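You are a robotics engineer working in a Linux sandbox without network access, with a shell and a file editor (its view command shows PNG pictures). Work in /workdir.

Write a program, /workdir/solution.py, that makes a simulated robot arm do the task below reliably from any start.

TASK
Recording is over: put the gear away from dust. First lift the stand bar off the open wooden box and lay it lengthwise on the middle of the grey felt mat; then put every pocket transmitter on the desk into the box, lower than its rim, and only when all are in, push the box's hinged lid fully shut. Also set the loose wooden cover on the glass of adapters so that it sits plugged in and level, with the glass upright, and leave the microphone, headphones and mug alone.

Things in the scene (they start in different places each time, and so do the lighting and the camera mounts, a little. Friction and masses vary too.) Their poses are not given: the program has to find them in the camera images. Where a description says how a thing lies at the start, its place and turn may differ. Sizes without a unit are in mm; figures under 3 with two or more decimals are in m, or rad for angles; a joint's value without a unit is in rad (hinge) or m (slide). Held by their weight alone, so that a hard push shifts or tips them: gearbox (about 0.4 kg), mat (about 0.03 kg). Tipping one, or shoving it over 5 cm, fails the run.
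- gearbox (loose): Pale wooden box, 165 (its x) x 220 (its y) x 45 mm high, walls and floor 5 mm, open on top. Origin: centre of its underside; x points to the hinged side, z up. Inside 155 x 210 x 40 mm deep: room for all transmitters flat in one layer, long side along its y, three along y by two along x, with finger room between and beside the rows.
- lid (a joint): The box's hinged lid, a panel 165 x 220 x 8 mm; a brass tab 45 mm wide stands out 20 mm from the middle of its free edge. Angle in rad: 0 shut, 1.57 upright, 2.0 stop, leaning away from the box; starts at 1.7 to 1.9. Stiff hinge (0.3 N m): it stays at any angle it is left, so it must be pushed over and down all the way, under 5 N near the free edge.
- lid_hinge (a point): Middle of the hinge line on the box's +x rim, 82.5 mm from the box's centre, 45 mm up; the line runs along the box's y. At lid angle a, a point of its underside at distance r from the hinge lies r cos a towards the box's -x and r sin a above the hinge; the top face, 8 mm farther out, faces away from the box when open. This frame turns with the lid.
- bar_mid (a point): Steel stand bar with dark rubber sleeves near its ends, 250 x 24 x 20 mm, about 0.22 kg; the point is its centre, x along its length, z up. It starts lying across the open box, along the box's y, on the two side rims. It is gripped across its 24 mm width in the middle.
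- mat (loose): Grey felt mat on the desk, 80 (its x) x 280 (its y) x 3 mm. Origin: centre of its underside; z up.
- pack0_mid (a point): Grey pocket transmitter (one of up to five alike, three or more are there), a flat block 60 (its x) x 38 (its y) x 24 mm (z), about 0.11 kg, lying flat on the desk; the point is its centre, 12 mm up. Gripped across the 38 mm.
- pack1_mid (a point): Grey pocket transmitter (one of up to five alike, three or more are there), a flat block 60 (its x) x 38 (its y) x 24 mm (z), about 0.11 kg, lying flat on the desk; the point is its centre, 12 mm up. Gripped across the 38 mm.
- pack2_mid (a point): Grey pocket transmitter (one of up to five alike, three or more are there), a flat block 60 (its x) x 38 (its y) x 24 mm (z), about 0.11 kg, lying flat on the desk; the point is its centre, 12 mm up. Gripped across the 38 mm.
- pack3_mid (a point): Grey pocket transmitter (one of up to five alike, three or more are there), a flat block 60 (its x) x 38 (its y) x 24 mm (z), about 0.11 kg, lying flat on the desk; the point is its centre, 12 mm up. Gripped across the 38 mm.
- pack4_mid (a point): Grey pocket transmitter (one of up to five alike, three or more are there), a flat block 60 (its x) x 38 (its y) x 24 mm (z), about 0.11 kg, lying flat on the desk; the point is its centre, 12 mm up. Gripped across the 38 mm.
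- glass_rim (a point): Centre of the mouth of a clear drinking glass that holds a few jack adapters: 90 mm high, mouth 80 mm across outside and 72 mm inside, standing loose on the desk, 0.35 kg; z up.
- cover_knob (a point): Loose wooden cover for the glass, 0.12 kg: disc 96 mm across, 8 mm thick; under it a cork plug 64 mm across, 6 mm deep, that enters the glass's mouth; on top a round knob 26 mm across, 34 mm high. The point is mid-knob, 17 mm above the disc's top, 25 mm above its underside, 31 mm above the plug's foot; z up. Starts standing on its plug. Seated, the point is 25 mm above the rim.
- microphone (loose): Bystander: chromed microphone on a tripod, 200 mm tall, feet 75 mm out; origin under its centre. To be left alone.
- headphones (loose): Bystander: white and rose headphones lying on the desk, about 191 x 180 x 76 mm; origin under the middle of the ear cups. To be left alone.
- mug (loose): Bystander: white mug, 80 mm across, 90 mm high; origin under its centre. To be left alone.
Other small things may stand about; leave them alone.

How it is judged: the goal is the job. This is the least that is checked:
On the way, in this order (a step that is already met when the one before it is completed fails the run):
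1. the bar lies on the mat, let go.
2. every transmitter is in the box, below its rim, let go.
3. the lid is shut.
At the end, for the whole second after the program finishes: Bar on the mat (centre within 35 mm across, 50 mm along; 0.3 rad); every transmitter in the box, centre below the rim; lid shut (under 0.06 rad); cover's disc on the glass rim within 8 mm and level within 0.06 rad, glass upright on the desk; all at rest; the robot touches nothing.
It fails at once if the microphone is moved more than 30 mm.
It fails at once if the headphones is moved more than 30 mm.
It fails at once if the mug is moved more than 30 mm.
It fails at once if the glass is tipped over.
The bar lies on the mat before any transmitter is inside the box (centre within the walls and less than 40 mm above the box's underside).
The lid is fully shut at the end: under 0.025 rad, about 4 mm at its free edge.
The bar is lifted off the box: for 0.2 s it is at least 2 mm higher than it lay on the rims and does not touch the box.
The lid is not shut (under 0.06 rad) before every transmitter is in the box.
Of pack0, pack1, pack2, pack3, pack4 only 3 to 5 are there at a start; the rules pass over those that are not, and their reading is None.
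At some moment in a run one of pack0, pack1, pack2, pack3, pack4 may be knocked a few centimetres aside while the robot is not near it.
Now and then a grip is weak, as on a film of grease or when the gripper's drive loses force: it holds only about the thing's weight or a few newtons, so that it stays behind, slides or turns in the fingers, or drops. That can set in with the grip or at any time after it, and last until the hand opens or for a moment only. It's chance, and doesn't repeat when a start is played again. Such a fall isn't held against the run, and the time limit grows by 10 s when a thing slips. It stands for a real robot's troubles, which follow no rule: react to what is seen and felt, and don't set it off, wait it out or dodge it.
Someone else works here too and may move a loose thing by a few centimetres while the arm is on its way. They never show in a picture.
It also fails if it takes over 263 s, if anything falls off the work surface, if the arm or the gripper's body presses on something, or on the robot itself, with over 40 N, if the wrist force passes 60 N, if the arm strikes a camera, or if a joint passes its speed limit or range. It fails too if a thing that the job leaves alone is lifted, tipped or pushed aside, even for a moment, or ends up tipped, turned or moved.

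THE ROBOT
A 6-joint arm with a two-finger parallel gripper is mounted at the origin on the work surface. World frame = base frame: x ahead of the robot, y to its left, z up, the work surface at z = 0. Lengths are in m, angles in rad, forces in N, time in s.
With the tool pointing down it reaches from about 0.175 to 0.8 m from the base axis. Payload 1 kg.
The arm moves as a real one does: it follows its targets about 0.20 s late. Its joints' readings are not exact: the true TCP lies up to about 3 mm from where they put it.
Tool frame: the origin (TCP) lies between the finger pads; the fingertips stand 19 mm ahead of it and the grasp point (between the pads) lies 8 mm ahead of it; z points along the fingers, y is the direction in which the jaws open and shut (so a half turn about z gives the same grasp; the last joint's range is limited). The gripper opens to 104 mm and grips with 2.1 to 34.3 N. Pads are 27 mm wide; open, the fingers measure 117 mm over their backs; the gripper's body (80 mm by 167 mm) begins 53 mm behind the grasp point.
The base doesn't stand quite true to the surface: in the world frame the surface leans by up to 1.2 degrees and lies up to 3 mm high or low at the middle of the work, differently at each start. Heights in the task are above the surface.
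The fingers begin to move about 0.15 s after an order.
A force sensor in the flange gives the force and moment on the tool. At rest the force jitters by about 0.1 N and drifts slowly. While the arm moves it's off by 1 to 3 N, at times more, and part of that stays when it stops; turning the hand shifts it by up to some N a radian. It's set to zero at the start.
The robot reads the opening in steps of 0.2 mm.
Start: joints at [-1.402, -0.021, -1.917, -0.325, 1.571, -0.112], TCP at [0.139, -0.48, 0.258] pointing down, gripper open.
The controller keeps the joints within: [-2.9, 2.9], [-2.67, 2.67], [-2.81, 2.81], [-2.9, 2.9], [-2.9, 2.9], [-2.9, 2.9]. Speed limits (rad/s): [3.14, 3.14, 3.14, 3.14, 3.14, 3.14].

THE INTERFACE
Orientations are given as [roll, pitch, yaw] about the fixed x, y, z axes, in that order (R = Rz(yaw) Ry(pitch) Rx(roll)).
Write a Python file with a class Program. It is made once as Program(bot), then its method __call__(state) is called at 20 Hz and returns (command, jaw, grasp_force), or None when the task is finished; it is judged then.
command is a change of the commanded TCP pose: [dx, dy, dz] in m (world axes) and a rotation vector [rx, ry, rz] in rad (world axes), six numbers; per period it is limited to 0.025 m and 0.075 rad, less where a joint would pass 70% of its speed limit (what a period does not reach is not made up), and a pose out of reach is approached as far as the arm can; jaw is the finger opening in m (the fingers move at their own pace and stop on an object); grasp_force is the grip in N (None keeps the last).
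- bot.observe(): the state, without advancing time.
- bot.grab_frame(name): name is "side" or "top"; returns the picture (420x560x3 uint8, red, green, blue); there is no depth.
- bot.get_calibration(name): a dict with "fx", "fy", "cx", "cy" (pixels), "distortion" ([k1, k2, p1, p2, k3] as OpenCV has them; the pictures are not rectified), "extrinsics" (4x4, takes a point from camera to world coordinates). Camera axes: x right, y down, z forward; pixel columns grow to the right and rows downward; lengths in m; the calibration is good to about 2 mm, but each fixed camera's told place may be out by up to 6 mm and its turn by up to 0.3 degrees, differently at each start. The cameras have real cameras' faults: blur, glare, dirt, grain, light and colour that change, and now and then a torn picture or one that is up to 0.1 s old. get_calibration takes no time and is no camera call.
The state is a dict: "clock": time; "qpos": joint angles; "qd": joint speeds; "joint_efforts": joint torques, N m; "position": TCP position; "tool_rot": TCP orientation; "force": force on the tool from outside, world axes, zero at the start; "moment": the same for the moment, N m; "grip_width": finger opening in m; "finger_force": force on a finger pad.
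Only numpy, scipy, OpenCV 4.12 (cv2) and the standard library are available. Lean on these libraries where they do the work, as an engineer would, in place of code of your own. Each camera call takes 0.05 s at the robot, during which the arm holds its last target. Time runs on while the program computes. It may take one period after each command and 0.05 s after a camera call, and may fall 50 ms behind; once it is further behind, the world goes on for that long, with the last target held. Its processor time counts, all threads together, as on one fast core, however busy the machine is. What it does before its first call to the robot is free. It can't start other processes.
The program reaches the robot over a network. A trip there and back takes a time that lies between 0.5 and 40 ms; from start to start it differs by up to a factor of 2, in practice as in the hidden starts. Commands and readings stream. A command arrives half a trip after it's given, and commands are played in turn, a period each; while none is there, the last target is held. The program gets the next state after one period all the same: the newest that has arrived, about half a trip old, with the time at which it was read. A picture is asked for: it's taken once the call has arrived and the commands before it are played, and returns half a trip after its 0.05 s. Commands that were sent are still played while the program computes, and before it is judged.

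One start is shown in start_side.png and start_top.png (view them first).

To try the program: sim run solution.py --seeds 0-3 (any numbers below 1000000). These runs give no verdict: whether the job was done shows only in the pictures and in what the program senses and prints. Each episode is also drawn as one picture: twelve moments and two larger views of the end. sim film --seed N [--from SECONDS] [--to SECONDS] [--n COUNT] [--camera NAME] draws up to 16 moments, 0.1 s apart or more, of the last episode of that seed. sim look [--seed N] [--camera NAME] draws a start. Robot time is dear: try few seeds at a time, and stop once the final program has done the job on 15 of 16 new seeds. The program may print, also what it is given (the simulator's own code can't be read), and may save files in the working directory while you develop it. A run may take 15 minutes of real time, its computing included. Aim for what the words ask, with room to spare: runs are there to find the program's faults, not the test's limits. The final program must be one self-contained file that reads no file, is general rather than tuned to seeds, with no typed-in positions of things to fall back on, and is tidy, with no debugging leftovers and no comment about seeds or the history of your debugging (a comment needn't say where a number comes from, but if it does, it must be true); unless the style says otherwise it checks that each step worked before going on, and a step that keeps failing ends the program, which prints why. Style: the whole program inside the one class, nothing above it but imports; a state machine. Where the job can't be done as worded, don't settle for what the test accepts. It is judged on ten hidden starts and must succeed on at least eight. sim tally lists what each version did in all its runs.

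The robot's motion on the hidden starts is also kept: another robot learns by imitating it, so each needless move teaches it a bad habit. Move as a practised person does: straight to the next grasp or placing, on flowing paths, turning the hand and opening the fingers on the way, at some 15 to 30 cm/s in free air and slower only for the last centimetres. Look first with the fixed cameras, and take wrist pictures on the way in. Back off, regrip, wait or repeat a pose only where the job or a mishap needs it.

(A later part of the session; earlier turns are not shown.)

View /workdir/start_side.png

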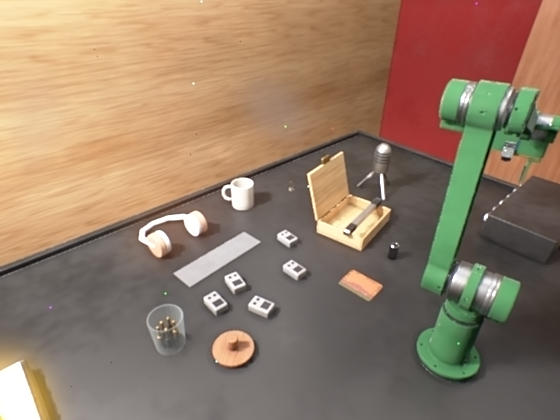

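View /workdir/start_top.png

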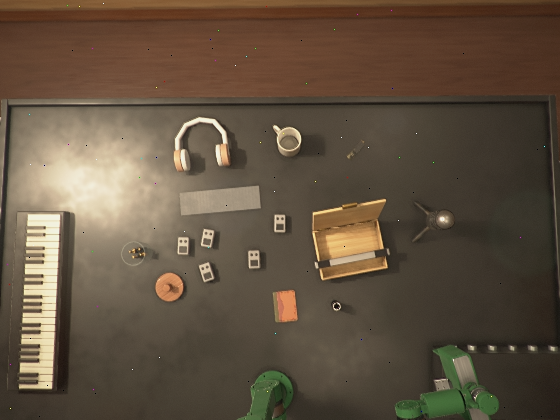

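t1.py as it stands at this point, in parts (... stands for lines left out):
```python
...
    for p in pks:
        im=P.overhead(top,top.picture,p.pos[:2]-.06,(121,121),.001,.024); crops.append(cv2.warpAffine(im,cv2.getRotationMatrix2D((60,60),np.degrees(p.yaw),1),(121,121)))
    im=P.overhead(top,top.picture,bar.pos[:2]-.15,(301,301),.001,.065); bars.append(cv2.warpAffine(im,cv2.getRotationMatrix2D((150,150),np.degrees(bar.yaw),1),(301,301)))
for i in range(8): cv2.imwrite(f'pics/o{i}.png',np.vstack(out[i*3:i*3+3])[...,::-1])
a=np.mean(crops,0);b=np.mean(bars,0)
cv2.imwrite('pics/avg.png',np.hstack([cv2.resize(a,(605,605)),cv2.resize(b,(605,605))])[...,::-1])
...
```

```bash
cd /workdir; python3 - <<'E'
s=open('parts/c_vision.py').read()
a=s.index("            scores = np.zeros((len(yaws)"); b=s.index("    def candidates(")
s=s[:a]+'''            scores = np.array([sum(self.shifted_sum(slopes[name], rows[:, :2] - low, rows[:, 2:], 2 * steps + 1)
                                   for name, rows in model.items()) / sum(map(len, model.values())) for model in models])
            some = spots[::1 + len(spots) // 50] - low
            total = total + scores
            weight = weight + self.shifted_sum([free], some, np.ones((len(some), 1)), 2 * steps + 1) / len(some)
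        return total / np.maximum(weight, 0.7)

    @staticmethod
    def shifted_sum(images, spots, gains, shape):
        """Correlation of images with a kernel that is zero but for a few spots."""
        width, height = shape
        total = np.zeros((height, width), np.float32)
        for (x, y), spot_gains in zip(spots.astype(int).tolist(), gains.tolist()):
            for image, gain in zip(images, spot_gains):
                cv2.scaleAdd(image[y:y + height, x:x + width], gain, total, total)
        return total

'''+s[b:]
s=s.replace("slopes[name] = cv2.merge([gx * gain, gy * gain])","slopes[name] = gx * gain, gy * gain")
s=s.replace("self.rectangle(-0.011, 0, 0.022, 0.025, height)","self.rectangle(-0.012, 0, 0.021, 0.025, height)").replace("height, 0.015, y, 4)[::-1]) for y in (-0.009, 0.009)","height, 0.016, y, 4)[::-1]) for y in (-0.008, 0.008)")
s=s.replace("0.154, width","0.150, width").replace("x, 0, 0.036, width","x, 0, 0.040, width")
s=s.replace('''            loops = [("grey", self.circle(0.0415, height)), ("grey", self.circle(0.0345, height)[::-1])]
''','''            points, directions = self.along(self.silhouette(cylinder, eye), spacing)
            low = points[:, 2] < height - 0.005
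            return [("grey", points[low], directions[low], False),
                    ("grey", *self.along(self.circle(0.0415, height), spacing), False),
                    ("grey", *self.along(self.circle(0.0345, height)[::-1], spacing), False)]
''').replace('''            body = np.r_[self.circle(width / 2, 0), self.circle(width / 2, height)]
            loops = [("white", self.silhouette(body, eye))]''','''            loops = [("white", self.silhouette(cylinder, eye))]''').replace('''        spacing = 0.006
        if thing.kind == "box"''','''        cylinder = np.r_[self.circle(width / 2, 0), self.circle(width / 2, height)]
        spacing = 0.006
        if thing.kind == "box"''')
s=s.replace("int(0.035 / cell)","int(0.045 / cell)")
s=s.replace("int(2 * radius * cam","int(2 * (radius + 0.012) * cam")
s=s.replace('''0.07), (shoulder, elbow, 0.06), (elbow, wrist, 0.055),
                (wrist, wrist - 0.07 * left, 0.045), (wrist, head, 0.038),
                (head + 0.025 * tool[:, 2], head - 0.035 * tool[:, 2], 0.036)]''','''0.06), (shoulder, elbow, 0.05), (elbow, wrist, 0.042),
                (wrist, wrist - 0.06 * left, 0.034), (wrist, head, 0.028),
                (head + 0.025 * tool[:, 2], head - 0.035 * tool[:, 2], 0.026)]''')
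s=s[:s.index("    def find_lid(")]+'''    # ------------------------------------------------------------------ finding and following things

    def search(self, kind, views, yaws=(0.0,), cell=0.004, count=1):
        return self.candidates(self.new_thing(kind, *self.WORK_CENTRE[:2]), views, self.WORK_HALF, yaws, cell, count)

    def find_mat(self, views):
        """The first thing seen: the cameras may still disagree, so each finds it for itself."""
        mat = self.search("mat", views[:1], np.arange(-1.5, 1.6, 0.15), 0.007)[0]
        for view in views:
            single = self.candidates(mat, [view], 0.03, mat.yaw + np.linspace(-0.08, 0.08, 5))[0]
            self.fit(single, [view])
            mat.marks.update(single.marks)
        self.adjust(mat, learn=True)
        return mat

    def find_box(self, views):
        """The open box, with its hinge on the far side."""
        rough = self.search("box", views[:1], np.arange(-0.75, 0.8, 0.15), 0.007)[0]
        found = []
        for rough.lid in np.linspace(1.7, 1.9, 4):
            found += self.candidates(rough, views, 0.05, rough.yaw + np.linspace(-0.1, 0.1, 5))
        box = max(found, key=lambda thing: thing.score)
        self.fit(box, views, learn=True)
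        return box

    def find_lid(self, views):
        """Take the lid angle whose outline the views confirm best."""
        found = []
        for self.box.lid in np.arange(0, 2.01, 0.08):
            found += self.candidates(self.box, views, 0.004, [self.box.yaw])
        self.box.lid = max(found, key=lambda thing: thing.score).lid

    def sparkle(self, thing, views):
        """How much the colour varies in the middle of a vessel: much for brass adapters, little for china."""
        spread = 0.0
        for view in views:
            grid = (thing.pos[:2] - 0.018, (13, 13), 0.003, 0.055)
            spread += self.overhead(view, self.channel(view, "warm"), *grid).std()
        return spread

    def find_glass_and_mug(self, views):
        rims = self.search("glass", views, cell=0.003, count=3)
        glass = max(rims, key=lambda rim: rim.score * (1.0 if self.sparkle(rim, views) > self.SPARKLE else 0.5))
        self.fit(glass, views, learn=True)
        mugs = self.search("mug", views, count=2)
        return glass, max(mugs, key=lambda mug: mug.score * (self.distance(mug, glass) > 0.06))

    def find_packs(self, views, known):
        """Transmitters lying face up on the desk, apart from the known ones."""
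        packs = []
        for pack in self.search("pack", views, np.arange(24) * np.pi / 12, count=self.MOST_PACKS):
            if pack.score > self.SURE["pack"] and all(self.distance(pack, other) > 0.035 for other in known):
                if self.fit(pack, views, learn=not known):
                    packs.append(pack)
        return packs

    @staticmethod
    def distance(one, other):
        return np.linalg.norm(one.pos[:2] - other.pos[:2])

    def taken(self, candidate, thing):
        """Whether a candidate for a transmitter is another, known one."""
        return thing.kind == "pack" and any(
            self.distance(candidate, pack) < 0.03 and abs(candidate.pos[2] - pack.pos[2]) < 0.015
            for pack in self.packs if pack is not thing)

    def in_view(self, thing, views):
        """The share of the thing that the robot leaves free, summed over the views."""
        share = 0.0
        for view in views:
            points = np.concatenate([part[1] for part in self.edges(thing, view.cam)])
            pixels = self.project(view.cam, self.to_world(self.from_thing(thing, points)))[0]
            share += cv2.remap(view.free, pixels[None].astype(np.float32), None, cv2.INTER_NEAREST).mean()
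        return share

    def track(self, thing, views, slack=0.004):
        """Follow a thing over a few centimetres: "same", "moved", "hidden" or "missing"."""
        share = self.in_view(thing, views)
        if share < 0.5:
            return "hidden"
        step, few, many = self.TURNS.get(thing.kind, (0, 0, 0))
        for half, count in ((0.04, few), (0.07, many)):
            found = self.candidates(thing, views, half, thing.yaw + step * np.arange(-count, count + 1), count=3)
            best = max(found, key=lambda other: other.score * (not self.taken(other, thing)))
            if best.score > self.SURE[thing.kind] and not self.taken(best, thing) and self.fit(best, views):
                break
        else:
            return "missing" if share > 0.8 else "hidden"
        shift = self.distance(best, thing) + abs(best.yaw - thing.yaw) * thing.size[0] / 3 * (step > 0)
        if shift < slack:
            return "same"
        vars(thing).update(vars(best))
        return "moved"

    def find_again(self, thing, views):
        """Search the whole desk for a thing that fell, at the heights and on the faces where it may lie."""
        length, width, height = self.SIZE[thing.kind]
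        if thing.kind == "pack":
            yaws = np.arange(24) * np.pi / 12
            shapes = [((length, width, height), True, yaws), ((length, width, height), False, yaws[:12]),
                      ((length, height, width), False, yaws[:12])]
            levels = (0.0, self.WALL, 0.017, 0.029, 0.045)
        elif thing.kind == "bar":
            shapes, levels = [(thing.size, True, np.arange(40) * np.pi / 40)], (0.0, 0.024, 0.045)
        else:
            shapes, levels = [(thing.size, True, [thing.yaw])], (0.0, 0.012, 0.024, 0.086) if thing.kind == "cover" else (0.0,)
        found = []
        for size, face_up, yaws in shapes:
            trial = self.new_thing(thing.kind, *self.WORK_CENTRE[:2], z=levels[len(levels) // 2])
            trial.size, trial.face_up, trial.lid = size, face_up, thing.lid
            for rough in self.candidates(trial, views[:1], self.WORK_HALF, yaws, 0.004, self.MOST_PACKS + 2):
                turns = rough.yaw + (yaws[1] * np.linspace(-0.6, 0.6, 3) if len(yaws) > 1 else np.zeros(1))
                for z in levels:
                    rough.pos = np.r_[rough.pos[:2], z]
                    found += self.candidates(rough, views, 0.012, turns)
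        found = [other for other in found if not self.taken(other, thing)]
        best = max(found, key=lambda other: other.score - 0.2 * (not other.face_up))
        if best.score - 0.2 * (not best.face_up) < self.SURE[thing.kind] - 0.1:
            return False
        if thing.kind == "bar":
            self.rest_bar(best)
        self.fit(best, views)
        vars(thing).update(vars(best))
        return True

    def rest_bar(self, bar):
        """Give a fallen bar the height and slope at which the things under it carry it."""
        along = np.linspace(-0.5, 0.5, 100) * bar.size[0]
        line = bar.pos + along[:, None] * self.about_z(bar.yaw)[:, 0]
        heights = np.zeros(len(line))
        for thing in [self.box, self.mat, *self.packs]:
            inset = (np.array(thing.size[:2]) / 2 - np.abs(self.into_thing(thing, line)[:, :2])).min(1)
            top = np.where((thing is self.box) & (inset > self.WALL), self.WALL, thing.pos[2] + thing.size[2])
            heights = np.maximum(heights, top * (inset > 0))
        slopes = np.array(sorted(np.linspace(-0.4, 0.4, 41), key=abs))
        middles = (heights - slopes[:, None] * along).max(1)
        best = (middles + 0.003 * np.abs(slopes)).argmin()
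        bar.pos[2], bar.pitch = middles[best], -np.arctan(slopes[best])

    def crowded_behind_mat(self):
        """Whether the first picture from above shows anything just beyond the mat's middle."""
        far = self.about_z(self.wrap(self.mat.yaw, np.pi))[:2, 0]
        origin = self.mat.pos[:2] + 0.09 * far - [0.035, 0.055]
        patch = self.overhead(self.first_view, self.channel(self.first_view, "white"), origin, (24, 37), 0.003, 0.04)
        return np.mean(np.hypot(*np.gradient(patch)) > 4) > 0.03
'''
open('parts/c_vision.py','w').write(s)
E
cat >> parts/a_head.py <<'E'
    SURE = {"box": 0.5, "bar": 0.45, "mat": 0.6, "pack": 0.56, "glass": 0.35, "cover": 0.7}   # least match scores
    TURNS = {"box": (0.05, 1, 5), "bar": (0.06, 1, 6), "mat": (0.06, 2, 6), "pack": (0.22, 1, 14)}   # step, few, many
    SPARKLE, MOST_PACKS = 2.5, 5

    # Motion.  A pose is (x, y, z, yaw, pitch, roll) of the TCP; zero pitch and roll point it down.
    SPEED, TURN_SPEED, ACCELERATION = 0.28, 1.2, 0.9
    GRIP_FORCE, TOUCH_FORCE, BUMP_FORCE = 25.0, 3.0, 9.0
    CLEAR_OF_VIEW = np.array([0.22, -0.25, 0.28, -0.6, 0.0, 0.0])
    PLACES_IN_BOX = ((0.036, -0.058), (0.036, 0.0), (0.036, 0.058), (-0.036, -0.045), (-0.036, 0.045))
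    MOST_FAILURES, TIME_LIMIT = 4, 255.0
E
cat > parts/b_states.py <<'E'

    def __init__(self, bot):
        self.bot = bot
        self.state = None
        self.target = self.target_tool = None          # the commanded TCP pose, in the world
        self.jaw = 0.104
        self.box = self.bar = self.mat = self.glass = self.cover = self.mug = self.first_view = None
        self.packs = []
        self.job = None                                # the thing being worked on
        self.held = None                               # how it sits in the hand
        self.seated = False
        self.failures = {}
        self.machine = self.run()

    def __call__(self, state):
        self.state = state
        if state["clock"] > self.TIME_LIMIT:
            return self.give_up("out of time")
        return next(self.machine, None)

    # ------------------------------------------------------------------ states

    def run(self):
        step = self.survey
        while step is not None:
            step = yield from step()

    @staticmethod
    def give_up(reason):
        print("Stopped:", reason)

    def failed(self, reason, next_step):
        """Count a failure of the present job; go on with `next_step` unless it keeps failing."""
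        count = self.failures[id(self.job)] = self.failures.get(id(self.job), 0) + 1
        print(f"{self.state['clock']:.1f} s, {self.job.kind}: {reason}")
        if count > self.MOST_FAILURES:
            return self.give_up(f"the work on the {self.job.kind} keeps failing")
        return next_step

    def survey(self):
        """Find everything before moving."""
        for attempt in range(3):
            self.start_cameras()
            views = self.look(frames=2 + 2 * attempt)
            self.mat = self.find_mat(views)
            self.box = self.find_box(views)
            bar = self.new_thing("bar", *self.box.pos[:2], z=self.box.size[2])
            self.bar = self.candidates(bar, views, 0.08, self.box.yaw + np.pi / 2 + np.linspace(-0.25, 0.25, 11))[0]
            self.cover = self.search("cover", views)[0]
            self.fit(self.bar, views)
            self.fit(self.cover, views, learn=True)
            self.packs = self.find_packs(views, [])
            self.glass, self.mug = self.find_glass_and_mug(views)
            unseen = [thing.kind for thing in self.things() if thing.score < self.SURE[thing.kind] or not thing.marks]
            unseen += ["transmitters"] * (len(self.packs) < 3)
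            if not unseen:
                self.first_view = views[0]
                self.refresh()
                self.take_measured_pose(self.bot.observe())
                yield from self.wait(1)
                return self.choose
        return self.give_up("could not find: " + ", ".join(unseen))

    def choose(self):
        """Take up the first part of the work that is not done."""
        yield from ()
        loose = [pack for pack in self.packs if not self.stowed(pack)]
        if not self.on_mat():
            self.job = self.bar
        elif loose:
            if self.box.lid < 1.5:
                return self.give_up("a transmitter is outside and the lid is no longer open")
            loose.sort(key=lambda pack: (-pack.pos[2].round(2), self.distance(pack, self.box)))
            self.job = self.roomiest(loose, lambda pack: self.plan_grasp(pack).merit, 0.008)
        elif self.box.lid > 0.05:
            self.job = self.box
            return self.shut_lid
        elif not self.seated:
            self.job = self.cover
        else:
            print(f"Done after {self.state['clock']:.1f} s with {len(self.packs)} transmitters in the box.")
            return None
        return self.pick

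    def pick(self):
        thing = self.job
        for _ in range(3):
            grasp = self.plan_grasp(thing)
            outcome = yield from self.travel(grasp.pose, thing.size[2] + 0.015, grasp.opening,
                                             check=lambda: self.last_look(thing))
            if outcome != "moved":
                break
        if outcome != "arrived":
            return self.failed(f"could not reach around it ({outcome})", self.recover)
        self.jaw = 0.0
        if thing is self.cover:
            yield from self.fingers_at_rest()
        else:
            yield from self.wait(2)
        views = self.look()
        self.sight_hand(views)
        self.refresh()
        if thing is self.cover:
            self.track(thing, views, slack=0.0)
        self.track(self.destination(), views)
        yield from self.fingers_at_rest()
        width = self.state["grip_width"]
        if not grasp.width - 0.006 < width < grasp.width + 0.009:
            self.jaw = grasp.opening
            yield from self.fingers_at_rest()
            return self.failed(f"the fingers closed to {width * 1000:.0f} mm", self.recover)
        pose = self.measured_pose()
        tool = self.tool_axes(pose)
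        offset = (thing.pos - pose[:3]) @ tool
        if thing is not self.cover:
            offset[1] = -(self.axes(thing)[:, 2] @ tool[:, 1]) * thing.size[2] / 2     # the jaws have centred it
        self.held = SimpleNamespace(offset=offset, axes=tool.T @ self.axes(thing), width=width, before=views)
        return self.place

    def place(self):
        thing, destination = self.job, self.destination()
        shift = np.zeros(3)
        for _ in range(5):
            goal = self.plan_placing(thing)
            if goal is None:
                return self.give_up("there is no room left in the box")
            goal[:3] += shift
            rise = {"bar": 0.03, "pack": 0.052, "cover": 0.02}[thing.kind]
            outcome = yield from self.travel(goal, rise, check=lambda: self.last_look(destination), to_touch=True)
            if outcome == "lost":
                self.held = None
                return self.failed("it slipped out of the fingers", self.recover)
            if outcome == "moved":
                continue
            early = self.measured_pose()[2] - goal[2]
            print('DBG placed', thing.kind, outcome, round(early * 1000, 1))
            if outcome == "contact" and early < {"bar": 0.03, "pack": 0.013, "cover": 0.0035}[thing.kind]:
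                return self.release
            if self.failed(f"{outcome} at {early * 1000:.0f} mm above its place", self.place) is None:
                return None
            if (yield from self.look_again_holding(early)):
                return self.release
        return self.give_up(f"the {thing.kind} cannot be set down")

    def look_again_holding(self, early):
        """After setting down went wrong: lift a little, and see where things are.  True if letting go is best."""
        thing = self.job
        yield from self.straight(self.commanded_pose() + [0, 0, 0.02 if thing is self.cover else 0.04, 0, 0, 0])
        views = self.look(frames=2)
        moved = self.track(self.destination(), views, slack=0.0 if thing is self.cover else 0.004) == "moved"
        self.carry_along(thing)
        if self.track(thing, views, slack=0.0) == "moved":
            pose = self.measured_pose()
            self.held.offset = (thing.pos - pose[:3]) @ self.tool_axes(pose)
        return False

    def release(self):
        thing = self.job
        self.carry_along(thing)
        thing.pos[2] = {"bar": self.mat.size[2], "pack": self.WALL, "cover": self.glass.size[2] - self.PLUG_DEPTH}[thing.kind]
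        thing.pitch = 0.0
        self.jaw = self.held.width + (0.007 if thing.kind == "pack" else 0.02)
        self.held = None
        if thing.kind == "pack":
            yield from self.wait(1)
        else:
            yield from self.fingers_at_rest()
        if thing is self.cover:
            return self.check_cover
        views = self.look()
        self.sight_hand(views)
        self.refresh()
        unclear = [other for other in self.packs if not self.stowed(other) and self.track(other, views) == "missing"]
        if thing is self.bar:
            self.track(self.mat, views)
            if self.track(thing, views) == "missing" or not self.on_mat():
                return self.failed("it does not lie on the mat", self.recover)
        elif all(map(self.stowed, self.packs)):
            self.packs += self.find_packs(views, self.packs)
        yield from self.fingers_at_rest()
        return self.recover if unclear else self.choose

    def shut_lid(self):
        """Hook both fingers behind the lid, one each side of the tab, draw it over and press it down."""
        for _ in range(3):
            arc = self.plan_lid()
            outcome = yield from self.travel(arc[0], 0.03, 0.075, check=lambda: self.last_look(self.box),
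                                             then=arc, to_touch=True)
            if outcome != "moved":
                break
        gap = self.measured_pose()[2] - arc[-1, 2]
        print('DBG lid', outcome, round(gap * 1000, 1))
        if outcome != "contact" or gap > 0.004:
            return self.failed(f"the lid did not shut ({outcome}, {gap * 1000:.0f} mm short)", self.recover)
        self.box.lid, self.box.marks = 0.0, {}
        return self.choose

    def check_cover(self):
        """Withdraw, and see that the cover sits on the glass and the lid is still shut."""
        pose = self.commanded_pose()
        away = np.r_[-0.1 * pose[:2] / np.linalg.norm(pose[:2]), 0.08, 0, 0, 0]
        yield from self.travel(pose + away, 0.0)
        views = self.look(frames=2)
        self.track(self.glass, views)
        seen = self.track(self.cover, views, slack=0.0)
        print('DBG cover', seen, (self.cover.pos - self.glass.pos).round(4))
        self.seated = seen == "moved" and self.distance(self.cover, self.glass) < 0.006
        if not self.seated:
            return self.failed("it does not sit on the glass", self.recover)
        self.find_lid(views)
        return self.choose

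    def recover(self):
        """With an empty hand, rise and look for the job's thing; if it is not near, clear the view and find all."""
        pose = self.commanded_pose()
        pose[2] = max(pose[2], self.job.pos[2] + self.job.size[2] + 0.09)
        yield from self.straight(pose)
        if self.job is not self.box and self.failures.get(id(self.job), 0) == 1:
            if self.track(self.job, self.look(frames=2)) in ("same", "moved"):
                return self.choose
        yield from self.travel(self.CLEAR_OF_VIEW, 0.0)
        views = self.look(frames=3)
        if self.job is self.box:
            self.find_lid(views)
        for thing in self.things():
            if thing.kind == "pack" and self.stowed(thing) and thing is not self.job:
                self.track(thing, views)
            elif self.track(thing, views) not in ("same", "moved") and not self.find_again(thing, views):
                return self.give_up(f"cannot find the {thing.kind} again")
        return self.choose

    # ------------------------------------------------------------------ what is known

    def things(self):
        return [self.box, self.mat, self.bar, self.glass, self.cover, *self.packs]

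    def destination(self):
        return {"bar": self.mat, "pack": self.box, "cover": self.glass}[self.job.kind]

    def refresh(self):
        """Bring all poses up to date with the calibration."""
        for thing in self.things():
            self.adjust(thing)

    def last_look(self, thing):
        """One look on the way in; anything but None interrupts the move."""
        views = self.look(("side",) if thing.kind == "pack" else ("top", "side"))
        seen = self.track(thing, views)
        if seen in ("moved", "missing"):
            seen = "missing" if self.track(thing, self.look()) == "missing" else "moved"
        print('DBG look', round(self.state['clock'], 1), thing.kind, seen)
        return None if seen in ("same", "hidden") else seen

    def on_mat(self):
        across, along, height = self.into_thing(self.mat, self.bar.pos)
        askew = self.wrap(self.bar.yaw - self.mat.yaw - np.pi / 2, np.pi)
        return abs(across) < 0.025 and abs(along) < 0.035 and abs(askew) < 0.2 and height < 0.01

    def stowed(self, pack):
        inside = np.array(self.box.size[:2]) / 2 - self.WALL - 0.01
        return pack.pos[2] < 0.01 and (np.abs(self.into_thing(self.box, pack.pos)[:2]) < inside).all()

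    def carry_along(self, thing):
        """Put the held thing's pose where the hand has it now."""
        pose = self.measured_pose()
        tool = self.tool_axes(pose)
        length = tool @ self.held.axes[:, 0]
        thing.pos, thing.yaw, thing.marks = pose[:3] + tool @ self.held.offset, np.arctan2(length[1], length[0]), {}
E
cat > parts/d_motion.py <<'E'

    # ------------------------------------------------------------------ room

    def solids(self, without=None):
        """Obstacles as (centre, axes, half sizes, whether a cylinder)."""
        box, axes = self.box, self.axes(self.box)
        length, width, height = box.size
        solids = []
        for side in (-0.5, 0.5):
            solids += [(self.from_thing(box, [side * (length - self.WALL), 0, height / 2]), axes,
                        np.array([self.WALL, width, height]) / 2, False),
                       (self.from_thing(box, [0, side * (width - self.WALL), height / 2]), axes,
                        np.array([length, self.WALL, height]) / 2, False)]
        hinge, lid_axes = self.lid_frame(box.lid)
        for middle, reach, across in ((length / 2, length, width), (length + 0.01, 0.02, 0.045)):      # lid, tab
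            solids.append((self.from_thing(box, hinge + np.array([middle, 0, self.LID_THICKNESS / 2]) @ lid_axes),
                           axes @ lid_axes.T, np.array([reach, across, self.LID_THICKNESS]) / 2, False))
        for thing in [self.bar, self.glass, self.cover, self.mug, *self.packs]:
            if thing is not without:
                solids.append((self.from_thing(thing, [0, 0, thing.size[2] / 2]), self.axes(thing),
                               np.array(thing.size) / 2, thing.kind in ("glass", "cover", "mug")))
        if without is not self.cover:
            solids.append((self.cover.pos + [0, 0, self.KNOB_TOP / 2], np.eye(3),
                           np.array([self.KNOB_WIDTH, self.KNOB_WIDTH, self.KNOB_TOP]) / 2, True))
        return solids

    @staticmethod
    def skin(low, high, spacing):
        """Points on the faces of a block."""
        grids = np.meshgrid(*(np.linspace(a, b, 2 + int((b - a) / spacing)) for a, b in zip(low, high)))
        points = np.stack(grids, -1).reshape(-1, 3)
        return points[((points == low) | (points == high)).any(1)]

    def hand_points(self, opening):
        """Points on the hand, and on what it holds, in the tool frame."""
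        (palm_low, palm_high), camera, *fingers = self.hand_parts(opening)
        parts = [self.skin(palm_low, (*palm_high[:2], camera[1][2]), 0.025), self.skin(*camera, 0.025)]
        parts += [self.skin(*finger, 0.015) for finger in fingers]
        if self.held:
            length, width, height = self.job.size
            if self.job is self.cover:
                points = np.r_[self.circle(width / 2, self.PLUG_DEPTH, count=16), self.circle(0.032, 0, count=12)]
            else:
                points = self.skin((-length / 2, -width / 2, 0), (length / 2, width / 2, height), 0.02)
            parts.append(points @ self.held.axes.T + self.held.offset)
        return np.concatenate(parts)

    def wrist_points(self, poses):
        """For each pose: where the last two joint axes cross, the wrist's pitch joint, and that joint's axis."""
        down = self.tool_axes(poses)[:, :, 2]
        head = poses[:, :3] - self.TOOL * down
        swing = np.arctan2(head[:, 1], head[:, 0]) - np.arcsin(self.SIDEWAYS / np.hypot(head[:, 0], head[:, 1]))
        left = np.c_[-np.sin(swing), np.cos(swing), 0 * swing]
        back = np.cross(left, down)
        return head, head + self.WRIST * back / np.linalg.norm(back, axis=1)[:, None], left

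    def stretch(self, poses):
        """Distance from shoulder to wrist, as a share of the straight arm's."""
        _, wrist, left = self.wrist_points(poses)
        span = np.linalg.norm(wrist - self.SIDEWAYS * left - [0, 0, self.SHOULDER], axis=1)
        return span / (self.UPPER_ARM + self.FOREARM)

    def room(self, poses, points, solids):
        """Least distance of hand and wrist from the solids over the poses; negative where they overlap."""
        hand = (points @ self.tool_axes(poses).transpose(0, 2, 1) + poses[:, None, :3]).reshape(-1, 3)
        head, wrist, left = self.wrist_points(poses)
        balls = np.concatenate([head + share * (wrist - head) for share in np.linspace(0, 1, 6)]
                               + [wrist - 0.06 * left, head + [0, 0, 0.035], head - [0, 0, 0.025]])
        cloud, radii = np.r_[hand, balls].T.copy(), np.r_[np.zeros(len(hand)), np.full(len(balls), 0.03)]
        low, high, least = cloud.min(1) - 0.05, cloud.max(1) + 0.05, 0.05
        for centre, axes, half, is_round in solids:
            extent = np.abs(axes) @ half
            if (centre + extent < low).any() or (centre - extent > high).any():
                continue
            local = np.abs(axes.T @ cloud - (centre @ axes)[:, None])
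            if is_round:
                local[0], local[1] = np.hypot(local[0], local[1]), 0
            local -= half[:, None]
            gaps = np.sqrt((np.maximum(local, 0) ** 2).sum(0)) + np.minimum(local.max(0), 0)
            least = min(least, (gaps - radii).min())
        return least

    @staticmethod
    def roomiest(options, merit, enough):
        """The first option whose merit is enough, or else the best."""
        best, best_merit = None, -np.inf
        for option in options:
            value = merit(option)
            if value >= enough:
                return option
            if value > best_merit:
                best, best_merit = option, value
        return best

    # ------------------------------------------------------------------ planning

    @staticmethod
    def tool_axes(poses):
        return Rotation.from_euler("ZYX", poses[..., 3:] + [0, 0, np.pi]).as_matrix()

    def pose_of(self, position, tool):
        """The pose with the yaw that the last joint reaches from the middle of its range."""
        yaw, pitch, roll = Rotation.from_matrix(tool * [1, -1, -1]).as_euler("ZYX")
        bearing = np.arctan2(position[1], position[0]) - 0.1
        return np.r_[position, bearing + self.wrap(yaw - bearing), pitch, roll]

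    def feasible(self, pose):
        bearing = np.arctan2(pose[1], pose[0]) - 0.1
        return abs(pose[3] - bearing) < 2.6 and self.stretch(pose[None])[0] < 0.975

    def plan_grasp(self, thing):
        """The plainest grasp that leaves room; options are (cost, turn, lean, shift in the tool frame, width, opening)."""
        length, width, _ = thing.size
        tips, enough, options = 0.007, 0.01, []
        if thing is self.cover:
            tips, enough = 0.022, 0.02
            options = [(0.002 * abs(turn), turn - thing.yaw, 0.0, (0, 0), self.KNOB_WIDTH, 0.06)
                       for turn in np.arange(-7, 8) * 0.25]
        elif thing is self.bar:
            # Close to the lid, the hand stands off and the closing fingers draw the bar towards it.
            enough = 0.012
            options = [(0.05 * abs(off), turn, 0.0, (0, off), width, width + 0.032 + 2 * abs(off))
                       for turn in (0, np.pi) for off in np.arange(-4, 5) * 0.006]
        else:
            for turn, lean, slide, gap in itertools.product(np.arange(4) * np.pi / 2, (0, -0.25, 0.25),
                                                            (0, -0.008, 0.008), (0.026, 0.014)):
                across = np.cos(turn) ** 2 > 0.5
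                cost = 0.003 * (not across) + 0.008 * abs(lean) + 0.1 * abs(slide) + 0.15 * (0.026 - gap)
                span = width if across else length
                options.append((cost, turn, lean, (slide * (1 if across else 0.5), 0), span, span + gap))
        grasps, yaw_now = [], self.commanded_pose()[3]
        for cost, turn, lean, shift, span, opening in options:
            level = self.axes(thing) @ self.about_z(turn) * [1, -1, -1]
            tool = level @ self.turn([0, lean, 0])
            position = self.from_thing(thing, [0, 0, tips]) + level[:, :2] @ shift - self.TIP * tool[:, 2]
            pose = self.pose_of(position, tool)
            grasps.append(SimpleNamespace(pose=pose, width=span, opening=opening,
                                          cost=cost + 0.0005 * abs(pose[3] - yaw_now)))
        solids, best = self.solids(without=thing), None
        for grasp in sorted(grasps, key=lambda grasp: grasp.cost):
            if best and enough - grasp.cost <= best.merit:
                break
            way_in = grasp.pose + np.outer([0, 0.05], [0, 0, 1, 0, 0, 0])
            room = self.room(way_in, self.hand_points(grasp.opening), solids) if self.feasible(grasp.pose) else -1
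            grasp.merit = min(room, enough) - grasp.cost
            if best is None or grasp.merit > best.merit:
                best = grasp
        return best

    def pose_for(self, position, axes):
        """The pose that gives the held thing this place and these axes."""
        tool = axes @ self.held.axes.T
        return self.pose_of(position - tool @ self.held.offset, tool)

    def plan_placing(self, thing):
        pose = self.commanded_pose()
        if thing is self.cover:
            axes = self.tool_axes(pose) @ self.held.axes
            position = self.glass.pos + [0, 0, self.glass.size[2] - self.PLUG_DEPTH]
            return self.pose_for(position, self.about_z(np.arctan2(axes[1, 0], axes[0, 0])))
        solids = self.solids(without=thing)
        if thing is self.bar:
            options, enough = self.places_on_mat(pose[3]), 0.008
            if self.crowded_behind_mat():
                mat_axes = self.about_z(self.wrap(self.mat.yaw, np.pi))
                solids.append((self.mat.pos + mat_axes @ [0.11, 0, 0.038], mat_axes, np.array([0.05, 0.1, 0.038]), False))
        else:
            options, enough = self.places_in_box(), 0.006
        points = self.hand_points(self.held.width + 0.007)

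        def merit(option):
            way_in = option + np.outer([0, 0.04], [0, 0, 1, 0, 0, 0])
            return self.room(way_in, points, solids) if self.feasible(option) else -1
        best = self.roomiest(options, merit, enough)
        print('DBG plan', thing.kind, best.round(3), round(merit(best) * 1000, 1))
        return best if thing is self.bar or merit(best) > -0.002 else None

    def places_on_mat(self, yaw_now):
        """From the mat's very middle with an upright hand, to a little aside with the hand leaning back."""
        mat_axes = self.about_z(self.wrap(self.mat.yaw, np.pi))
        ends = [mat_axes @ self.about_z(turn) for turn in (-np.pi / 2, np.pi / 2)]
        ends.sort(key=lambda axes: abs(self.pose_for(self.mat.pos, axes)[3] - yaw_now))
        options = itertools.product((0, 0.1, 0.2, 0.3), (0, -0.008), (0, -0.012, 0.012))
        options = sorted(options, key=lambda option: option[0] + 20 * abs(option[1]) + 15 * abs(option[2]))
        for axes in ends:
            for lean, across, along in options:
                position = self.mat.pos + mat_axes @ [across, along, self.mat.size[2] + np.sin(lean) * self.bar.size[1] / 2]
                yield self.pose_for(position, self.turn(-lean * mat_axes[:, 1]) @ axes)

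    def places_in_box(self):
        """Two rows with the jaws along the hinge, which keeps the wide palm off the lid; then any free spot.

        The row at the hinge comes first, since its weight steadies the box when the lid is drawn over."""
        lengthwise = abs(self.held.axes[1, 0]) > 0.7
        spots = list(self.PLACES_IN_BOX[::-1] if lengthwise else self.PLACES_IN_BOX)
        spots += itertools.product((0.036, -0.036, 0.0), np.linspace(-0.066, 0.066, 13))
        turns = [self.about_z(self.box.yaw + turn + lengthwise * np.pi / 2) for turn in (0, np.pi)]
        for x, y in spots:
            poses = [self.pose_for(self.from_thing(self.box, [x, y, self.WALL]), axes) for axes in turns]
            yield min(poses, key=lambda pose: abs(self.wrap(pose[3] - self.box.yaw)))

    def plan_lid(self):
        """Poses from behind the lid's free edge, along its swing, to where it is shut."""
        box, radius = self.box, self.box.size[0] - 0.02
        angles = np.linspace(box.lid + 0.13, 0, 40)
        spots = [hinge + np.array([radius, 0, self.LID_THICKNESS]) @ axes for hinge, axes in map(self.lid_frame, angles)]
        for lean in (0, 0.1, 0.2, 0.3):                     # leaning out gives the arm more reach
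            poses = np.zeros((len(angles), 6))
            poses[:, 3], poses[:, 4] = box.yaw, -lean * np.clip(angles - 0.8, 0, 1)
            poses[:, :3] = self.from_thing(box, spots) - self.tool_axes(poses) @ [-self.PAD, 0, self.TIP]
            if self.stretch(poses[:1] + [0, 0, 0.07, 0, 0, 0])[0] < 0.96:
                break
        return poses

    def plan_route(self, goal, rise, opening):
        """Straight up until free, one curve round or over the obstacles, and straight down by `rise` to the goal."""
        start, up = self.commanded_pose(), np.array([0, 0, 1.0, 0, 0, 0])
        solids = self.solids(without=self.job if self.held else None)
        points = self.hand_points(opening)
        lift = self.roomiest((0.0, 0.02, 0.035, 0.05, 0.065), lambda z: min(
            self.room((start + z * up)[None], points, solids), start[2] + z - 0.04), 0.014)
        lift = max(lift, 0.015 * (self.held is not None))
        first, last = start + lift * up, goal + rise * up
        across = np.cross(goal[:3] - start[:3], up[:3])
        span = np.linalg.norm(across)
        curves = []
        for extra, aside in itertools.product((0.0, 0.04, 0.09, 0.15, 0.22), (0, 0.12, -0.12, 0.25, -0.25, 0.45, -0.45)):
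            top = max(first[2], last[2]) + extra + min(0.015, 0.1 * span)
            ends = np.array([first, last]) + np.outer(0.5 * extra * np.array([first[2] < top - extra - 0.02, rise > 0]), up)
            middle = np.array([first, (first + last) / 2 + np.r_[aside * across / max(span, 0.1), 0, 0, 0], last])
            middle[:, 2] = top
            if lift == 0:
                middle[0, 2] = first[2] + extra
            curve = BSpline([0] * 5 + [1] * 5, np.r_[ends[:1], middle, ends[1:]], 4)(np.linspace(0, 1, 61))
            if np.hypot(curve[:, 0], curve[:, 1]).min() > 0.24:
                curves.append(np.r_[[start], curve, [goal]])
        curves.sort(key=lambda curve: np.linalg.norm(np.diff(curve[:, :3], axis=0), axis=1).sum())
        enough = min(0.018, self.room(np.array([first, last]), points, solids) - 0.002)
        return self.roomiest(curves, lambda curve: self.room(curve[4:-3:3], points, solids)
                             - (self.stretch(curve).max() > 0.985), enough)

    # ------------------------------------------------------------------ moving

    def take_measured_pose(self, state):
        self.target = np.array(state["position"], float)
        self.target_tool = Rotation.from_euler("xyz", state["tool_rot"]).as_matrix()

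    def commanded_pose(self):
        return self.pose_of(self.to_desk(self.target), self.desk_axes.T @ self.target_tool)

    def measured_pose(self):
        tool = Rotation.from_euler("xyz", self.state["tool_rot"]).as_matrix()
        return self.pose_of(self.to_desk(self.state["position"]), self.desk_axes.T @ tool)

    def command(self, pose):
        move = self.to_world(pose[:3]) - self.target
        spin = Rotation.from_matrix(self.desk_axes @ self.tool_axes(pose) @ self.target_tool.T).as_rotvec()
        move *= min(1, 0.024 / max(np.linalg.norm(move), 1e-9))
        spin *= min(1, 0.07 / max(np.linalg.norm(spin), 1e-9))
        self.target, self.target_tool = self.target + move, self.turn(spin) @ self.target_tool
        return np.r_[move, spin], self.jaw, self.GRIP_FORCE

    def wait(self, periods):
        for _ in range(periods):
            yield np.zeros(6), self.jaw, self.GRIP_FORCE

    def fingers_at_rest(self):
        for _ in range(30):
            before = self.state["grip_width"]
            yield from self.wait(1)
            width = self.state["grip_width"]
            gripping = self.jaw < width and self.state["finger_force"] > 0.5 * self.GRIP_FORCE
            if abs(width - self.jaw) < 0.0015 or (gripping and abs(width - before) < 0.0005):
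                return

    def timed(self, path, limits):
        """The path's poses period by period, slowing towards its end, and the way that is left from each."""
        steps = np.diff(path, axis=0)
        elbow = 2 * np.arccos(np.minimum(self.stretch(path), 1))
        lengths = np.max([np.linalg.norm(steps[:, :3], axis=1), np.abs(np.diff(elbow)) * self.SPEED / 1.7,
                          np.linalg.norm(steps[:, 3:], axis=1) * self.SPEED / self.TURN_SPEED], axis=0)
        knots = np.r_[0, np.cumsum(lengths + 1e-9)]
        way, speed, ways = 0.0, 0.0, []
        while way < knots[-1]:
            allowed = (limits + 3.0 * np.maximum(knots - way, 0))[np.searchsorted(knots, way):].min()
            speed = min(speed + self.ACCELERATION * self.PERIOD, allowed, 0.025 + 3.0 * (knots[-1] - way))
            way = min(way + speed * self.PERIOD, knots[-1])
            ways.append(way)
        return np.array([np.interp(ways, knots, column) for column in path.T]).T, knots[-1] - np.array(ways), knots

    def travel(self, goal, rise, opening=None, check=None, then=None, to_touch=False):
        """Move to the goal (and on along `then`), setting the fingers and calling `check` on the way in."""
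        width = self.held.width if self.held else max(opening or 0, self.state["grip_width"])
        path = self.plan_route(goal, rise, width)
        limits = np.full(len(path), self.SPEED)
        lifted, to_goal = path[1, 2] - path[0, 2], len(path) - 1
        if then is not None:
            path, limits = np.r_[path, then[1:]], np.r_[limits[:-1], 0.08, np.full(len(then) - 1, 0.17)]
        if to_touch:
            path[-1, 2] -= 0.001
        poses, left, knots = self.timed(path, limits)
        events = [(knots[-1] - lifted - 0.01, lambda: setattr(self, "jaw", opening or self.jaw))]
        if check:
            events.append((knots[-1] - knots[to_goal] + rise + 0.015, check))
        return (yield from self.follow(poses, left, sorted(events, key=lambda event: -event[0]), to_touch,
                                       self.TOUCH_FORCE if then is None else 2 * self.TOUCH_FORCE))

    def straight(self, goal):
        poses, left, _ = self.timed(np.array([self.commanded_pose(), goal]), np.full(2, self.SPEED))
        return (yield from self.follow(poses, left, [], False, None))

    def follow(self, poses, left, events, to_touch, touch_force):
        """Play the poses and let the arm catch up; with `to_touch` go on downwards until something is felt.

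        Gives "arrived", "contact", "bump", "lost", "no contact" or what an event interrupted it with."""
        tail = np.zeros((40, 6))
        tail[:, 2] = -0.0006 * np.maximum(np.arange(40) - 5, 0) * to_touch
        forces = []
        for index, pose in enumerate(np.r_[poses, poses[-1] + tail]):
            to_go = left[index] if index < len(left) else 0.0
            while events and to_go <= events[0][0]:
                outcome = events.pop(0)[1]()
                if outcome:
                    return outcome
            yield self.command(pose)
            if self.held and self.state["grip_width"] < self.held.width - 0.008:
                return "lost"
            forces.append(self.state["force"])
            error = np.linalg.norm(self.state["position"] - self.to_world(poses[-1, :3]))
            if len(forces) > 10 and touch_force:
                change = forces[-1] - np.median(forces[-14:-4], axis=0)
                touched = to_touch and to_go < 0.008 and change[2] > touch_force
                if touched or np.linalg.norm(change) > self.BUMP_FORCE:
                    yield self.command(self.measured_pose())
                    return "contact" if change[2] > 0.7 * np.linalg.norm(change) else "bump"
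            if index >= len(poses) and not to_touch:
                if error < 0.002:
                    return "arrived"
                if index == len(poses) + 14:                  # at rest off the goal: part of a step was not made
                    self.take_measured_pose(self.state)
        return "no contact" if to_touch else "arrived"
E
cat > t2.py <<'E'
from off import *
out=[]
ks=range(int(sys.argv[1]),int(sys.argv[2]))
for k in ks:
    d=load(k); P=Program(Bot(d)); P.state=d['st']; t0=time.process_time()
    g=P.survey(); r=next(g,None); t1=time.process_time()
    if r is None: print(k,'FAIL'); continue
    V=P.look(frames=2)
    rims=P.search('glass',V,cell=.003,count=3)
    print(k,'t %.2f'%(t1-t0),[(t.kind[0],round(t.score,2)) for t in P.things()],'rims',[(round(r.score,2),round(float(P.sparkle(r,V)),1)) for r in rims],'crowd',P.crowded_behind_mat(),'mug',P.into_thing(P.mat,P.mug.pos)[:2],'lid %.2f'%P.box.lid)
    t0=time.process_time(); G=[P.plan_grasp(t) for t in [P.bar,P.cover]+P.packs]
    print('    t %.2f'%(time.process_time()-t0),[(round(float(g.merit*1000),1),round(float(g.pose[3]),1),round(float(g.pose[4]),2),round(float(g.opening*1000))) for g in G])
    T=P.things()+[P.mug]
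    out.append(np.hstack([draw(P,V[0],T)[330:1000,300:1320],draw(P,V[1],T)[430:1100,330:1230]]))
for i in range(len(out)//3): cv2.imwrite(f'pics/o{i}.png',np.vstack(out[i*3:i*3+3])[...,::-1])
E
export OMP_NUM_THREADS=1 OPENBLAS_NUM_THREADS=1; python3 t2.py 0 24
```

```text
0 t 1.12 [('b', 0.93), ('m', 0.97), ('b', 0.79), ('g', 0.72), ('c', 1.0), ('p', 0.93), ('p', 0.88), ('p', 0.81), ('p', 0.7)] rims [(0.72, 62.6), (0.54, 3.9), (0.34, 69.7)] crowd True mug [ 0.177 -0.259] lid 1.75
    t 0.15 [(11.2, -1.7, 0.0, 68), (19.4, 0.0, 0.0, 60), (9.4, -0.0, 0.0, 64), (9.5, -0.2, 0.0, 64), (9.5, -0.2, 0.0, 64), (9.1, 0.4, 0.0, 64)]
1 t 0.96 [('b', 0.88), ('m', 0.99), ('b', 0.71), ('g', 0.62), ('c', 0.99), ('p', 0.88), ('p', 0.85), ('p', 0.83)] rims [(0.62, 12.0), (0.54, 39.7), (0.31, 52.3)] crowd True mug [-0.388 -0.232] lid 1.87
    t 0.16 [(11.9, -1.4, 0.0, 56), (19.4, -0.0, 0.0, 60), (9.2, 0.3, 0.0, 64), (9.5, -0.3, 0.0, 64), (9.5, -0.4, 0.0, 64)]
2 t 1.13 [('b', 0.92), ('m', 0.86), ('b', 0.65), ('g', 0.65), ('c', 0.99), ('p', 0.81), ('p', 0.8), ('p', 0.77), ('p', 0.72)] rims [(0.65, 30.1), (0.33, 4.1), (0.25, 13.0)] crowd False mug [ 0.121 -0.133] lid 1.70
    t 0.16 [(11.7, -1.8, 0.0, 56), (19.4, -0.0, 0.0, 60), (9.6, -0.4, 0.0, 64), (9.5, -0.3, 0.0, 64), (9.5, -0.3, 0.0, 64), (8.5, -2.7, 0.0, 64)]
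3 t 0.91 [('b', 0.93), ('m', 0.96), ('b', 0.62), ('g', 0.66), ('c', 0.99), ('p', 0.87), ('p', 0.79), ('p', 0.74)] rims [(0.67, 26.4), (0.6, 9.8), (0.3, 50.5)] crowd True mug [ 0.107 -0.189] lid 1.89
    t 0.16 [(11.8, -1.6, 0.0, 56), (19.4, 0.0, 0.0, 60), (5.8, 1.2, 0.0, 86), (9.2, 0.3, 0.0, 64), (8.4, 0.3, 0.0, 64)]
4 t 0.89 [('b', 0.9), ('m', 0.99), ('b', 0.72), ('g', 0.62), ('c', 0.99), ('p', 0.92), ('p', 0.86), ('p', 0.82), ('p', 0.8)] rims [(0.66, 37.6), (0.59, 8.0), (0.39, 50.0)] crowd True mug [ 0.082 -0.203] lid 1.76
    t 0.14 [(11.8, -1.8, 0.0, 56), (19.4, 0.0, 0.0, 60), (9.6, -0.5, 0.0, 64), (9.6, -0.4, 0.0, 64), (9.4, -0.2, 0.0, 64), (9.1, 0.5, 0.0, 64)]
5 t 0.97 [('b', 0.93), ('m', 0.93), ('b', 0.55), ('g', 0.7), ('c', 0.95), ('p', 0.86), ('p', 0.77), ('p', 0.72)] rims [(0.67, 42.9), (0.46, 9.4), (0.29, 35.7)] crowd True mug [ 0.184 -0.268] lid 1.84
    t 0.12 [(11.8, -1.7, 0.0, 56), (19.4, -0.0, 0.0, 60), (9.7, -0.7, 0.0, 64), (9.5, -0.2, 0.0, 64), (9.3, 0.1, 0.0, 64)]
6 t 0.96 [('b', 0.91), ('m', 0.89), ('b', 0.62), ('g', 0.55), ('c', 0.97), ('p', 0.9), ('p', 0.84), ('p', 0.82), ('p', 0.82), ('p', 0.79)] rims [(0.58, 12.5), (0.3, 3.0), (0.29, 14.6)] crowd True mug [ 0.091 -0.183] lid 1.84
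    t 0.21 [(11.2, -1.6, 0.0, 80), (19.4, 0.0, 0.0, 60), (9.4, -0.1, 0.0, 64), (9.2, 0.3, 0.0, 64), (9.4, -2.4, 0.0, 64), (9.5, -0.3, 0.0, 64), (9.6, -0.4, 0.0, 64)]
7 t 0.92 [('b', 0.93), ('m', 0.99), ('b', 0.68), ('g', 0.66), ('c', 0.99), ('p', 0.91), ('p', 0.79), ('p', 0.79), ('p', 0.77)] rims [(0.66, 52.6), (0.57, 4.9), (0.33, 56.0)] crowd True mug [ 0.156 -0.14 ] lid 1.71
    t 0.13 [(11.8, -1.6, 0.0, 56), (19.4, -0.0, 0.0, 60), (9.4, -0.0, 0.0, 64), (9.1, 0.4, 0.0, 64), (9.5, -0.2, 0.0, 64), (9.3, -2.6, 0.0, 64)]
8 t 0.90 [('b', 0.95), ('m', 0.95), ('b', 0.73), ('g', 0.73), ('c', 0.99), ('p', 0.91), ('p', 0.88), ('p', 0.8)] rims [(0.73, 26.6), (0.56, 6.9), (0.33, 63.4)] crowd True mug [ 0.115 -0.042] lid 1.77
    t 0.13 [(11.3, -1.5, 0.0, 80), (19.4, 0.0, 0.0, 60), (9.2, 0.2, 0.0, 64), (9.3, 0.1, 0.0, 64), (9.5, -0.2, 0.0, 64)]
9 t 0.91 [('b', 0.89), ('m', 0.86), ('b', 0.73), ('g', 0.43), ('c', 0.87), ('p', 0.88), ('p', 0.82), ('p', 0.78), ('p', 0.77)] rims [(0.47, 15.1), (0.33, 5.0), (0.3, 8.0)] crowd True mug [ 0.153 -0.123] lid 1.84
    t 0.15 [(11.9, -1.4, 0.0, 56), (19.4, 0.0, 0.0, 60), (9.3, 0.1, 0.0, 64), (7.2, 0.3, -0.25, 64), (9.2, 0.3, 0.0, 64), (9.2, 0.4, 0.0, 64)]
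10 t 0.96 [('b', 0.91), ('m', 0.99), ('b', 0.62), ('g', 0.67), ('c', 0.98), ('p', 0.84), ('p', 0.84), ('p', 0.81), ('p', 0.78)] rims [(0.65, 26.8), (0.63, 1.4), (0.37, 24.1)] crowd False mug [ 0.14  -0.142] lid 1.88
    t 0.15 [(11.8, -1.7, 0.0, 56), (19.4, 0.0, 0.0, 60), (9.4, -0.2, 0.0, 64), (9.0, 0.7, 0.0, 64), (9.5, -0.4, 0.0, 64), (9.2, 0.3, 0.0, 64)]
11 t 0.99 [('b', 0.93), ('m', 0.99), ('b', 0.64), ('g', 0.62), ('c', 0.97), ('p', 0.86), ('p', 0.85), ('p', 0.78)] rims [(0.6, 4.4), (0.45, 16.3), (0.26, 5.5)] crowd True mug [-0.361 -0.046] lid 1.74
    t 0.12 [(11.7, -1.8, 0.0, 56), (19.4, 0.0, 0.0, 60), (9.5, -0.2, 0.0, 64), (9.3, 0.1, 0.0, 64), (9.4, -0.1, 0.0, 64)]
12 t 1.05 [('b', 0.88), ('m', 0.99), ('b', 0.75), ('g', 0.67), ('c', 0.98), ('p', 0.9), ('p', 0.88), ('p', 0.87), ('p', 0.87), ('p', 0.82)] rims [(0.68, 23.2), (0.51, 5.1), (0.26, 8.3)] crowd True mug [ 0.107 -0.107] lid 1.79
    t 0.20 [(11.8, -1.8, 0.0, 56), (19.4, 0.0, 0.0, 60), (9.3, 0.1, 0.0, 64), (9.2, 0.3, 0.0, 64), (9.4, -2.6, 0.0, 64), (9.3, 0.2, 0.0, 64), (9.4, -0.1, 0.0, 64)]
13 t 1.04 [('b', 0.9), ('m', 0.9), ('b', 0.68), ('g', 0.63), ('c', 0.98), ('p', 0.95), ('p', 0.93), ('p', 0.9), ('p', 0.85), ('p', 0.84)] rims [(0.62, 5.7), (0.6, 23.2), (0.32, 62.0)] crowd True mug [-0.397 -0.117] lid 1.88
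    t 0.25 [(11.8, -1.7, 0.0, 56), (19.4, 0.0, 0.0, 60), (9.3, 0.1, 0.0, 64), (9.4, -0.0, 0.0, 64), (9.4, -0.0, 0.0, 64), (9.3, 0.0, 0.0, 64), (9.2, 0.3, 0.0, 64)]
14 t 1.01 [('b', 0.88), ('m', 0.9), ('b', 0.79), ('g', 0.61), ('c', 0.99), ('p', 0.83), ('p', 0.82), ('p', 0.81), ('p', 0.81), ('p', 0.81)] rims [(0.63, 30.1), (0.51, 10.0), (0.3, 44.9)] crowd True mug [ 0.155 -0.299] lid 1.73
    t 0.22 [(11.9, -1.4, 0.0, 56), (19.4, 0.0, 0.0, 60), (9.6, -0.4, 0.0, 64), (9.2, 0.4, 0.0, 64), (9.4, -0.2, 0.0, 64), (6.8, -1.7, 0.0, 86), (6.9, -1.1, 0.0, 86)]
15 t 0.89 [('b', 0.93), ('m', 0.94), ('b', 0.76), ('g', 0.62), ('c', 0.98), ('p', 0.93), ('p', 0.83), ('p', 0.82)] rims [(0.62, 53.0), (0.59, 7.1), (0.41, 57.3)] crowd True mug [ 0.152 -0.238] lid 1.79
    t 0.13 [(11.8, -1.8, 0.0, 56), (19.4, -0.0, 0.0, 60), (8.4, 0.3, 0.0, 64), (9.3, 0.2, 0.0, 64), (9.1, 0.4, 0.0, 64)]
16 t 0.94 [('b', 0.61), ('m', 0.97), ('b', 0.7), ('g', 0.62), ('c', 0.98), ('p', 0.9), ('p', 0.88), ('p', 0.88)] rims [(0.63, 24.3), (0.38, 43.8), (0.31, 6.3)] crowd True mug [ 0.161 -0.146] lid 1.87
    t 0.14 [(11.9, -1.6, 0.0, 56), (19.4, -0.0, 0.0, 60), (8.6, -0.1, 0.0, 64), (9.2, 0.2, 0.0, 64), (9.4, -0.1, 0.0, 64)]
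17 t 1.08 [('b', 0.93), ('m', 0.99), ('b', 0.62), ('g', 0.6), ('c', 0.99), ('p', 0.88), ('p', 0.85), ('p', 0.85), ('p', 0.74)] rims [(0.6, 41.8), (0.51, 2.0), (0.33, 39.2)] crowd False mug [ 0.153 -0.154] lid 1.83
    t 0.19 [(11.8, -1.6, 0.0, 56), (19.4, 0.0, 0.0, 60), (9.4, -0.1, 0.0, 64), (9.6, -0.6, 0.0, 64), (9.2, 0.3, 0.0, 64), (9.3, -2.6, 0.0, 64)]
18 t 1.04 [('b', 0.9), ('m', 0.98), ('b', 0.64), ('g', 0.61), ('c', 0.88), ('p', 0.83), ('p', 0.76), ('p', 0.74)] rims [(0.61, 38.2), (0.48, 3.6), (0.34, 31.0)] crowd True mug [ 0.107 -0.076] lid 1.85
    t 0.15 [(11.5, -1.7, 0.0, 68), (19.4, 0.0, 0.0, 60), (9.5, -0.2, 0.0, 64), (9.4, -0.2, 0.0, 64), (9.3, 0.1, 0.0, 64)]
19 t 1.02 [('b', 0.93), ('m', 0.99), ('b', 0.75), ('g', 0.59), ('c', 1.0), ('p', 0.9), ('p', 0.82), ('p', 0.81), ('p', 0.79)] rims [(0.58, 9.5), (0.45, 52.7), (0.39, 72.6)] crowd True mug [-0.006 -0.113] lid 1.70
    t 0.16 [(11.8, -1.7, 0.0, 56), (19.4, 0.0, 0.0, 60), (9.4, -0.1, 0.0, 64), (9.4, -0.1, 0.0, 64), (9.2, 0.2, 0.0, 64), (9.1, 0.5, 0.0, 64)]
20 t 0.98 [('b', 0.95), ('m', 0.98), ('b', 0.68), ('g', 0.7), ('c', 0.99), ('p', 0.91), ('p', 0.85), ('p', 0.84), ('p', 0.78)] rims [(0.72, 43.1), (0.58, 2.5), (0.27, 64.4)] crowd True mug [ 0.141 -0.177] lid 1.82
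    t 0.18 [(11.9, -1.5, 0.0, 56), (19.4, -0.0, 0.0, 60), (7.4, -0.1, 0.25, 64), (9.6, -0.5, 0.0, 64), (9.5, -0.4, 0.0, 64), (8.5, -2.7, 0.0, 64)]
21 t 1.00 [('b', 0.89), ('m', 0.99), ('b', 0.71), ('g', 0.37), ('c', 0.99), ('p', 0.91), ('p', 0.89), ('p', 0.84), ('p', 0.79), ('p', 0.77)] rims [(0.58, 2.1), (0.36, 37.1), (0.33, 42.4)] crowd True mug [ 0.146 -0.248] lid 1.72
    t 0.22 [(11.5, -1.8, 0.0, 68), (19.4, 0.0, 0.0, 60), (9.3, 0.1, 0.0, 64), (9.3, 0.2, 0.0, 64), (9.6, -0.4, 0.0, 64), (9.6, -0.6, 0.0, 64), (6.7, -1.9, 0.0, 86)]
22 t 1.09 [('b', 0.94), ('m', 0.98), ('b', 0.73), ('g', 0.7), ('c', 0.99), ('p', 0.88), ('p', 0.85), ('p', 0.78)] rims [(0.7, 55.3), (0.56, 1.8), (0.35, 71.5)] crowd True mug [ 0.12  -0.097] lid 1.86
    t 0.16 [(11.9, -1.5, 0.0, 56), (19.4, 0.0, 0.0, 60), (9.5, -0.2, 0.0, 64), (9.2, 0.2, 0.0, 64), (9.2, 0.4, 0.0, 64)]
23 t 1.04 [('b', 0.93), ('m', 0.97), ('b', 0.66), ('g', 0.39), ('c', 0.99), ('p', 0.91), ('p', 0.85), ('p', 0.83), ('p', 0.77)] rims [(0.56, 1.6), (0.39, 43.8), (0.3, 20.6)] crowd True mug [ 0.17  -0.234] lid 1.73
    t 0.12 [(11.5, -1.8, 0.0, 68), (19.4, 0.0, 0.0, 60), (9.5, -0.2, 0.0, 64), (9.4, -0.2, 0.0, 64), (9.3, 0.1, 0.0, 64), (9.1, 0.5, 0.0, 64)]
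```

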